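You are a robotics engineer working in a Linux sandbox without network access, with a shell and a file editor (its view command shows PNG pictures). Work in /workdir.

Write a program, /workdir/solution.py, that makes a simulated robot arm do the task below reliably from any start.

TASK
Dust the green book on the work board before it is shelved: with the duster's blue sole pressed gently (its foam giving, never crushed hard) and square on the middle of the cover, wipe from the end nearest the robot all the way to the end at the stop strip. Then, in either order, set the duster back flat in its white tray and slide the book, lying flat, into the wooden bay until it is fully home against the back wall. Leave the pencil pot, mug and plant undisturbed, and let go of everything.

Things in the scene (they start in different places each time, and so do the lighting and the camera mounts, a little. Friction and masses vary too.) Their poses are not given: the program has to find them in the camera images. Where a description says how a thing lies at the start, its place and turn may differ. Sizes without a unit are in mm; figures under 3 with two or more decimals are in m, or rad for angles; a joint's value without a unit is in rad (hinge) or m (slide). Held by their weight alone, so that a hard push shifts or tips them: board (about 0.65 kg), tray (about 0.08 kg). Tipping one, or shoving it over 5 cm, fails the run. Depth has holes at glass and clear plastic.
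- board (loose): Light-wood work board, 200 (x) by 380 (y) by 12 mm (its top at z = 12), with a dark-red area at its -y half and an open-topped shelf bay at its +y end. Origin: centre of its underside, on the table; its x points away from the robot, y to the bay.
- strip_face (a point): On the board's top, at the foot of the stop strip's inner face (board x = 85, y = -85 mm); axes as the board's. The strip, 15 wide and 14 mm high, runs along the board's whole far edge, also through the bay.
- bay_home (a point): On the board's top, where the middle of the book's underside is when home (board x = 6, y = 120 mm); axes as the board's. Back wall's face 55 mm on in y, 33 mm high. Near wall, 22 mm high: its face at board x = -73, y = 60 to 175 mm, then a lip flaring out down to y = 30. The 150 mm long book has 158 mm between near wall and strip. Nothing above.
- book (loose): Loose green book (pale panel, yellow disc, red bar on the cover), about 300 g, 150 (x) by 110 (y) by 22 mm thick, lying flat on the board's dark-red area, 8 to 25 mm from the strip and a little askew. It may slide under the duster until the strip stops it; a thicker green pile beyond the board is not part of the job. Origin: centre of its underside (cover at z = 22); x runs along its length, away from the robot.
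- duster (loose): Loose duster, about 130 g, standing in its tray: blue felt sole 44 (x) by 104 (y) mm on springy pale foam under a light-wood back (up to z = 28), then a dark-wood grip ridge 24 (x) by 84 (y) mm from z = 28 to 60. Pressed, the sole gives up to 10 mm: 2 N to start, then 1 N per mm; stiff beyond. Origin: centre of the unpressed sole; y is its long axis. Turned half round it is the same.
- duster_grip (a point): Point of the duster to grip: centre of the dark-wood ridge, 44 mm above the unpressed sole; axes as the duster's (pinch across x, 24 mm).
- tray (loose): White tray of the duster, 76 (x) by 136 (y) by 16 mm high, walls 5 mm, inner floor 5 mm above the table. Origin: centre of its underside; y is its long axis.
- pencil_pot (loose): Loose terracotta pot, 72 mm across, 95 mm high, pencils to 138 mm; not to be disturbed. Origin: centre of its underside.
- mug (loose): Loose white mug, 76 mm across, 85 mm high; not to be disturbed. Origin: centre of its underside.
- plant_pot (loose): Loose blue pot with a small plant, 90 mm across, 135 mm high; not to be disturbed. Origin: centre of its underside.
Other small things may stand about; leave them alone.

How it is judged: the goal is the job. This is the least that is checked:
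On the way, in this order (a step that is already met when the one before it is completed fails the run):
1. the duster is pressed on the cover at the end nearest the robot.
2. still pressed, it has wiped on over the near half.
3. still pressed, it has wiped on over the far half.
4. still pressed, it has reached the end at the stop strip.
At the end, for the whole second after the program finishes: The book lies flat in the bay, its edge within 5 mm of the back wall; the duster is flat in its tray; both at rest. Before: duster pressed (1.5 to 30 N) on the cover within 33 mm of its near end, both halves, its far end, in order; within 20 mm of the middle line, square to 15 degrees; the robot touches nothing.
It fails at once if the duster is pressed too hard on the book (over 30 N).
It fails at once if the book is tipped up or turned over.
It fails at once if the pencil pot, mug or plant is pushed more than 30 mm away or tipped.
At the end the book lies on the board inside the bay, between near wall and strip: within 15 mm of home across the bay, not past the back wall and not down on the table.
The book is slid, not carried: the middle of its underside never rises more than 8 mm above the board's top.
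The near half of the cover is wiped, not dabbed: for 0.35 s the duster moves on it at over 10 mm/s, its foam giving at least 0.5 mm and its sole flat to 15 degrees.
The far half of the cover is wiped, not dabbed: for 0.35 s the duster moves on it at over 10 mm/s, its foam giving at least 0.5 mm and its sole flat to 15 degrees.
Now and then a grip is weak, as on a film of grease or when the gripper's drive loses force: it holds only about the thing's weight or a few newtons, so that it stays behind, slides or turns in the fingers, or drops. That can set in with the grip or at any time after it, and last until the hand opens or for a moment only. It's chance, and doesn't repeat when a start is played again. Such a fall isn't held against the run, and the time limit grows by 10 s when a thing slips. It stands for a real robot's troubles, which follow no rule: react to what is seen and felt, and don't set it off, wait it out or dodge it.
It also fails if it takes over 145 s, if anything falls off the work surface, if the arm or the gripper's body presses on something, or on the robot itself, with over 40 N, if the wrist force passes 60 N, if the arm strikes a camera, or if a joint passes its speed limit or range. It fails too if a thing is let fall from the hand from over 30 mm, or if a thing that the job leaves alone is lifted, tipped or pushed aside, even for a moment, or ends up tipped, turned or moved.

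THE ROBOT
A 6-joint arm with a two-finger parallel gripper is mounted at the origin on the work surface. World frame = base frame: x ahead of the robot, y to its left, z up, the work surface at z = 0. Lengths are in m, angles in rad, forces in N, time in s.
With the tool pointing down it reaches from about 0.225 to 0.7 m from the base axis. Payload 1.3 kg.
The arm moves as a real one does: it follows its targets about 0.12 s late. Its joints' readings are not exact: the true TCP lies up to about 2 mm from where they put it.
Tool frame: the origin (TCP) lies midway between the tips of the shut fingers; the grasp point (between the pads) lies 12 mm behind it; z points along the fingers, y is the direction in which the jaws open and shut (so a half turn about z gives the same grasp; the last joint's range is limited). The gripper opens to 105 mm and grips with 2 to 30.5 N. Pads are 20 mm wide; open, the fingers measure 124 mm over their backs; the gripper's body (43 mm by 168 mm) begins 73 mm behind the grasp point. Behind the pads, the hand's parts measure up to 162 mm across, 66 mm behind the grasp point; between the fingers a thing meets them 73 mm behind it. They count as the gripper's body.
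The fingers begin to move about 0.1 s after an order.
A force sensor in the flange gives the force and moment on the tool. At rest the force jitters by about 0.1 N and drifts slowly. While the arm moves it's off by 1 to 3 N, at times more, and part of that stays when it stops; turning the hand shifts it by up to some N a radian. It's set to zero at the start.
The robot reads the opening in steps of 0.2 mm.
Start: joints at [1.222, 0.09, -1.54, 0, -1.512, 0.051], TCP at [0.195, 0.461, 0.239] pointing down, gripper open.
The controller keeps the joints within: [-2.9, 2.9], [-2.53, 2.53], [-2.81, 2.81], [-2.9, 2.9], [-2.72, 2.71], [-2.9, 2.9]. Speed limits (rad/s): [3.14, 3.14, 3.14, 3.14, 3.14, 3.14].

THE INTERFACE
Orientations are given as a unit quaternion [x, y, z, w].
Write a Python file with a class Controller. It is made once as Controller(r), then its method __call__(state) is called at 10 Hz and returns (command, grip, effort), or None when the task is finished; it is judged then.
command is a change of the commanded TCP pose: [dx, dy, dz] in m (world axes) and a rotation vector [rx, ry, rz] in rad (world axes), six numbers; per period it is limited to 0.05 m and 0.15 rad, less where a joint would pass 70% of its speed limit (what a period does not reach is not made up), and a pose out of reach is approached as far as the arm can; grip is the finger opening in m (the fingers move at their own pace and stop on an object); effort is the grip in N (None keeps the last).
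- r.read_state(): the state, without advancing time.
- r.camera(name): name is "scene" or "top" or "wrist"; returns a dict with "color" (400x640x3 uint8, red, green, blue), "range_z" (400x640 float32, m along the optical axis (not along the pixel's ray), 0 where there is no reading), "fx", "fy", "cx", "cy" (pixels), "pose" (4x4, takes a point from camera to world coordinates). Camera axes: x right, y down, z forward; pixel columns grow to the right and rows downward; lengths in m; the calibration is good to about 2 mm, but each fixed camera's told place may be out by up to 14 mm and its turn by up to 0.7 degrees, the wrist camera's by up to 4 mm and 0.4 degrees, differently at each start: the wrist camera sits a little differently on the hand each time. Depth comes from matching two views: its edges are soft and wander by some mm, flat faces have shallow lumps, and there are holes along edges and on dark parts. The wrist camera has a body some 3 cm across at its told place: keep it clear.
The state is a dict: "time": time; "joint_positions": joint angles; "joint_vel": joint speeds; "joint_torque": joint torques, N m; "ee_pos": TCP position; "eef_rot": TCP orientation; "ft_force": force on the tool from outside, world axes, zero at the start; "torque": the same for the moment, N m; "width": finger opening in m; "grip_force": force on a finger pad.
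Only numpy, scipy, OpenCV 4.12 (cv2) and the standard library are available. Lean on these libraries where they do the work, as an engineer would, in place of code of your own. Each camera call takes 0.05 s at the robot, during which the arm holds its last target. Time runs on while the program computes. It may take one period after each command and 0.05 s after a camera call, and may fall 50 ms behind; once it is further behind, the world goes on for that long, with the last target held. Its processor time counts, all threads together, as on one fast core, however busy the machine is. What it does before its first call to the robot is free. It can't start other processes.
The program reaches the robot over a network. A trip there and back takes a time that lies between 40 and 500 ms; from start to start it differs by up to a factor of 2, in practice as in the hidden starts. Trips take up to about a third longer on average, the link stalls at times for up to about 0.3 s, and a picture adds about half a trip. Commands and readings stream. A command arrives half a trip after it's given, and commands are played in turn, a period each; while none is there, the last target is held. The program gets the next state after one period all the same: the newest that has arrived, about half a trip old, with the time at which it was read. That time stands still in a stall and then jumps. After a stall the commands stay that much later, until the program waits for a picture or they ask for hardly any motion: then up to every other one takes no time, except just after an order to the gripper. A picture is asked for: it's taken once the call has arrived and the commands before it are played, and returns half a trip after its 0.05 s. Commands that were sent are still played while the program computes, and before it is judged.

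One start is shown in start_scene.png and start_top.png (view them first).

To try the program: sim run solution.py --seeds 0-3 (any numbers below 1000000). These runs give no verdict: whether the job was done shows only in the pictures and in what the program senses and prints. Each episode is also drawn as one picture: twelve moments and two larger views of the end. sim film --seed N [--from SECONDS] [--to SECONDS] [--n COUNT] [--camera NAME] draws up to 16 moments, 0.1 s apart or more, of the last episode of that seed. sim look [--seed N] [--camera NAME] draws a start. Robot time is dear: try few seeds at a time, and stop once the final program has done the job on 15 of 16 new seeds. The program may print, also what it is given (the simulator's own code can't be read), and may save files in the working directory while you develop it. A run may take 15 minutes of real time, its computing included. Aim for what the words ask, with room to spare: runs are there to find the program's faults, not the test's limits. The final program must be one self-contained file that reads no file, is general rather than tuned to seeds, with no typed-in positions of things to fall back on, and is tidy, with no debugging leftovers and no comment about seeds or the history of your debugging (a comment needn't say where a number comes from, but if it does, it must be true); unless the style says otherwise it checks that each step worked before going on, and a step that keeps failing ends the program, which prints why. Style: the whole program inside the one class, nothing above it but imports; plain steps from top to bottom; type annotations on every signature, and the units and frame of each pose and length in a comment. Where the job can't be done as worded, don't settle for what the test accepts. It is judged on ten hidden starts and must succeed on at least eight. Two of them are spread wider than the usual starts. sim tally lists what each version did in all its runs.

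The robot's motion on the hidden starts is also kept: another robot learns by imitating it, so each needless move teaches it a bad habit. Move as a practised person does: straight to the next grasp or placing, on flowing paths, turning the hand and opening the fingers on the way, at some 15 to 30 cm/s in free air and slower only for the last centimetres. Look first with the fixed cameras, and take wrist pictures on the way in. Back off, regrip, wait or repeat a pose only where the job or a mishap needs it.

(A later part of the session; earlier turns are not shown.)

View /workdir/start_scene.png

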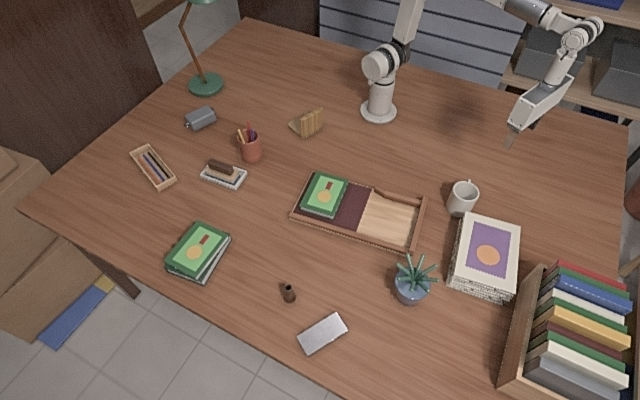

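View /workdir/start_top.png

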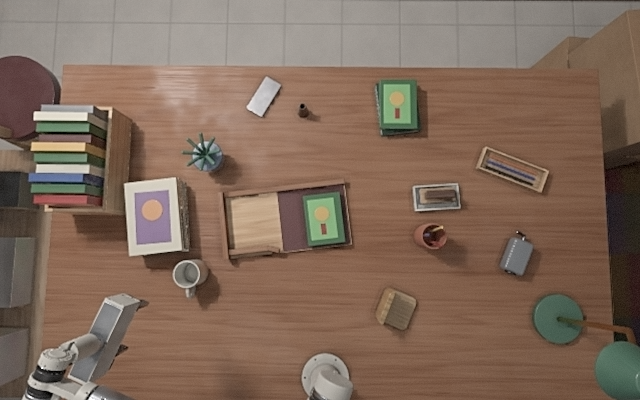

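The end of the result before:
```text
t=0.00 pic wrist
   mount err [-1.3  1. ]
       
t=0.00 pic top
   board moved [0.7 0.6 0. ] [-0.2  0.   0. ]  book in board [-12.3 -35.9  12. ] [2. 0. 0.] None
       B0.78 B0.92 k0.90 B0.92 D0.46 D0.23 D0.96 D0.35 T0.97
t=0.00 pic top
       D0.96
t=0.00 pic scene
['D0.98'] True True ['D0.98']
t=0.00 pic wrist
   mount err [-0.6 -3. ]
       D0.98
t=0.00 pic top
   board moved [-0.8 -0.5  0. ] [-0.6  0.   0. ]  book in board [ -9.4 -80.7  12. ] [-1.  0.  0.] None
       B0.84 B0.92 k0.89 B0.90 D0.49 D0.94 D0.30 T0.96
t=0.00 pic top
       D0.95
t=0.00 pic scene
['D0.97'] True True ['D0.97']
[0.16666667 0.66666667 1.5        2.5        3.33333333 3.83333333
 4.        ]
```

```bash
cd /workdir; cat solution.py wrap.txt > dev.py; sim run dev.py --seeds 4,8,9,2 2>&1 || sim run dev.py --seeds 8-11
```

```text
seed 4: ran (25.8 s, 1.18 s of it while the program computed)
  peaks (forces smoothed over 0.04 s; joint_speed as a share of its limit): {'wrist_N': 6.95, 'joint_speed': 0.39}
  printed:
    t=0.38 pic wrist
       mount err [ 1.5 -0.4]
           
    t=0.88 pic top
       board moved [-0.3 -0.   0. ] [0.1 0.  0. ]  book in board [-10.3 -65.3  12. ] [-3.  0.  0.] None
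           B0.87 B0.91 k0.92 B0.90 D0.28 D0.47 D0.92 D0.25 T0.98
    t=4.90 pic wrist
       duster [ 410.8 -250.1    5. ] [13.4  0.   0. ] True tray [ 400.7 -242.4    0. ] [10.6  0.   0. ] board [487.9  56.9   0. ] [-12.9   0.    0. ]
           D1.00
    t=8.82 pic wrist
       held change [ 0.   0.  -0.5] [-0.   0.  -0.2]
       board moved [5.2 0.8 0. ] [0.9 0.  0. ]  book in board [-11.5 -67.   12. ] [-2.5  0.   0. ] None
       stroke True Fz [1, 0, 2, 4, 4, 5, 5, 6, 6, 7, 8, 8, 7, 8, 7, 6, 7, 7, 7, 8, 8, 7, 7, 6, 8, 7, 6, 5] Fx -3.4
           D1.00 B1.00 k1.00 B1.00
    t=14.53 pic wrist
       held change [ 0.  0. -0.] [-0.  0.  0.]
           D1.00 T1.00
    t=18.26 pic wrist
       board moved [-0.6 -0.3  0. ] [0. 0. 0.]  book in board [-11.  -67.9  12. ] [-2.6  0.   0. ] None
           B1.00 k1.00 B1.00
    t=23.45 pic wrist
       board moved [1.6 1.8 0. ] [0.1 0.  0. ]  book in board [  5.9 119.5  12. ] [-0.4  0.   0. ] None
           B1.00 k1.00 B1.00
    t=24.23 pic top
    Done: the book is dusted and shelved.
    ['D0.92'] /workdir/data/run_1799217845772.pkl
seed 8: ran (28.26 s, 1.42 s of it while the program computed)
  peaks (forces smoothed over 0.04 s; joint_speed as a share of its limit): {'wrist_N': 7.3, 'joint_speed': 0.29}
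  printed:
    t=0.53 pic wrist
       mount err [-0.1 -1.8]
           
    t=1.18 pic top
       board moved [0.  0.2 0. ] [0.5 0.  0. ]  book in board [ -2.3 -28.4  12. ] [-0.7  0.   0. ] None
           B0.68 B0.89 k0.91 B0.90 D0.36 D0.95 D0.17 T0.98
    t=5.29 pic wrist
       duster [ 497.4 -201.9    5. ] [9.3 0.  0. ] True tray [ 497.5 -208.5    0. ] [5.7 0.  0. ] board [433.9 172.7   0. ] [5.7 0.  0. ]
           D1.00
    t=9.80 pic wrist
       held change [ 0.   0.3 -0.3] [ 0.   0.  -0.3]
       board moved [1.3 2.5 0. ] [0.2 0.  0. ]  book in board [ -2.8 -25.9  12. ] [-1.2  0.   0. ] None
       stroke True Fz [0, -1, -1, 2, 3, 3, 4, 4, 4, 5, 5, 5, 7, 8, 8, 8, 7, 7, 6, 7, 6, 7, 6, 7, 6, 7, 7, 6, 6] Fx -3.3
           D1.00 B1.00 k1.00 B1.00
    t=16.12 pic wrist
       held change [-0.   0.  -0.1] [0.  0.  0.1]
           D1.00 T1.00
    t=20.89 pic wrist
       board moved [-0.2  2.6  0. ] [0.1 0.  0. ]  book in board [ -3.  -28.9  12. ] [-1.3  0.   0. ] None
           B1.00 k1.00 B1.00
    t=25.80 pic wrist
       board moved [-0.   1.8  0. ] [-0.2  0.   0. ]  book in board [  9.8 119.1  12. ] [-0.1  0.   0. ] None
           B1.00 k1.00 B1.00
    t=26.69 pic top
    Done: the book is dusted and shelved.
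    ['D0.96'] /workdir/data/run_1799217849258.pkl
seed 9: ran (30.59 s, 1.47 s of it while the program computed)
  peaks (forces smoothed over 0.04 s; joint_speed as a share of its limit): {'wrist_N': 6.1, 'joint_speed': 0.27}
  printed:
    t=0.57 pic wrist
       mount err [1.1 1.2]
           
    t=1.42 pic top
       board moved [0.2 0.1 0. ] [-0.1  0.   0. ]  book in board [-10.2 -64.3  12. ] [-3.9  0.   0. ] None
           B0.86 B0.89 k0.91 B0.90 D0.26 D0.94 D0.30 D0.28 T0.96
    t=5.97 pic wrist
       duster [ 507.3 -264.4    5. ] [4.1 0.  0. ] True tray [ 509.9 -253.8    0. ] [5.6 0.  0. ] board [557.1 108.8   0. ] [-9.  0.  0.]
           D1.00
    t=10.67 pic wrist
       held change [-0.   0.2 -0.8] [ 0.   0.  -0.1]
       board moved [ -8.  -11.2   0. ] [0.5 0.  0. ]  book in board [ -0.4 -66.4  12. ] [-3.5  0.   0. ] None
       stroke True Fz [1, 1, 0, 0, 3, 4, 5, 5, 5, 5, 5, 6, 7, 7, 7, 7, 7, 7, 7, 7, 7, 7, 7, 7, 7, 6, 7, 7] Fx -2.4
       ARCH [ 0.524 -0.212  0.086] [ 0.51  -0.254  0.085]
           D1.00 B0.99 k1.00 B1.00
    t=16.90 pic wrist
       held change [ 0.  0. -0.] [-0.   0.   0.1]
           D1.00 T0.99
    t=22.45 pic wrist
       board moved [-0.1  0.3  0. ] [-0.1  0.   0. ]  book in board [ -9.2 -67.3  12. ] [-3.4  0.   0. ] None
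           B0.98 k1.00 B1.00
    t=28.06 pic wrist
       board moved [0.7 1.7 0. ] [-0.1  0.   0. ]  book in board [  4.2 120.6  12. ] [-0.5  0.   0. ] None
           B1.00 k1.00 B1.00
    t=28.94 pic top
    Done: the book is dusted and shelved.
    ['D0.95'] /workdir/data/run_1799217851951.pkl
seed 2: ran (25.74 s, 1.53 s of it while the program computed)
  peaks (forces smoothed over 0.04 s; joint_speed as a share of its limit): {'wrist_N': 6.55, 'joint_speed': 0.33}
  printed:
    t=0.47 pic wrist
       mount err [-2.2 -0. ]
           
    t=1.02 pic top
       board moved [0.1 0.6 0. ] [0.4 0.  0. ]  book in board [ -6.6 -40.1  12. ] [-3.4  0.   0. ] None
           B0.87 B0.92 k0.92 B0.90 D0.42 D0.25 D0.97 T0.97
    t=5.34 pic wrist
       duster [ 643.9 -210.5    5. ] [174.   0.   0.] True tray [ 643.7 -209.8    0. ] [174.7   0.    0. ] board [461.5 -48.2   0. ] [-12.3   0.    0. ]
           D1.00
    t=9.44 pic wrist
       held change [-0.  -0.  -0.2] [0.  0.  0.2]
       board moved [-3.4  0.7  0. ] [0.3 0.  0. ]  book in board [ -5.  -40.8  12. ] [-3.5  0.   0. ] None
       stroke True Fz [0, -1, 0, 4, 4, 5, 5, 5, 6, 7, 6, 7, 7, 7, 8, 7, 7, 7, 7, 7, 6, 7, 7, 7, 6, 5, 3] Fx -3.2
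           D1.00 B1.00 k1.00 B1.00
    t=14.68 pic wrist
       held change [ 0.  -0.1 -0.2] [-0.   0.  -0.1]
           D1.00 T1.00
    t=18.57 pic wrist
       board moved [-0.3  0.7  0. ] [0. 0. 0.]  book in board [ -5.9 -41.8  12. ] [-3.5  0.   0. ] None
           B1.00 k1.00 B1.00
    t=23.68 pic wrist
       board moved [-0.1  2.2  0. ] [-0.2  0.   0. ]  book in board [  5.3 120.2  12. ] [ 0.7 -0.  -0. ] None
           B1.00 k1.00 B1.00
    t=24.23 pic top
    Done: the book is dusted and shelved.
    ['D0.96'] /workdir/data/run_1799217847318.pkl
seed 2 drawn, picture: /workdir/pics/film_8_2.png
seed 4 drawn, picture: /workdir/pics/film_8_4.png
seed 8 drawn, picture: /workdir/pics/film_8_8.png
seed 9 drawn, picture: /workdir/pics/film_8_9.png
4 run
```

View /workdir/pics/film_8_9.png

```bash
cd /workdir; rm -f list.txt; for s in $(seq 12 59); do sim look --seed $s --camera top | awk -v s=$s '{print s,$2}' >> list.txt; done; python3 -c "
import cv2,numpy as np
I=[]
for l in open('list.txt'):
    s,f=l.split(); im=cv2.imread(f)[70:330,150:550].copy(); cv2.putText(im,s,(5,250),0,.7,(0,255,255),2); I.append(im)
cv2.imwrite('m.png',np.vstack([np.hstack(I[i:i+6]) for i in range(0,48,6)]))"
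```

View /workdir/m.png

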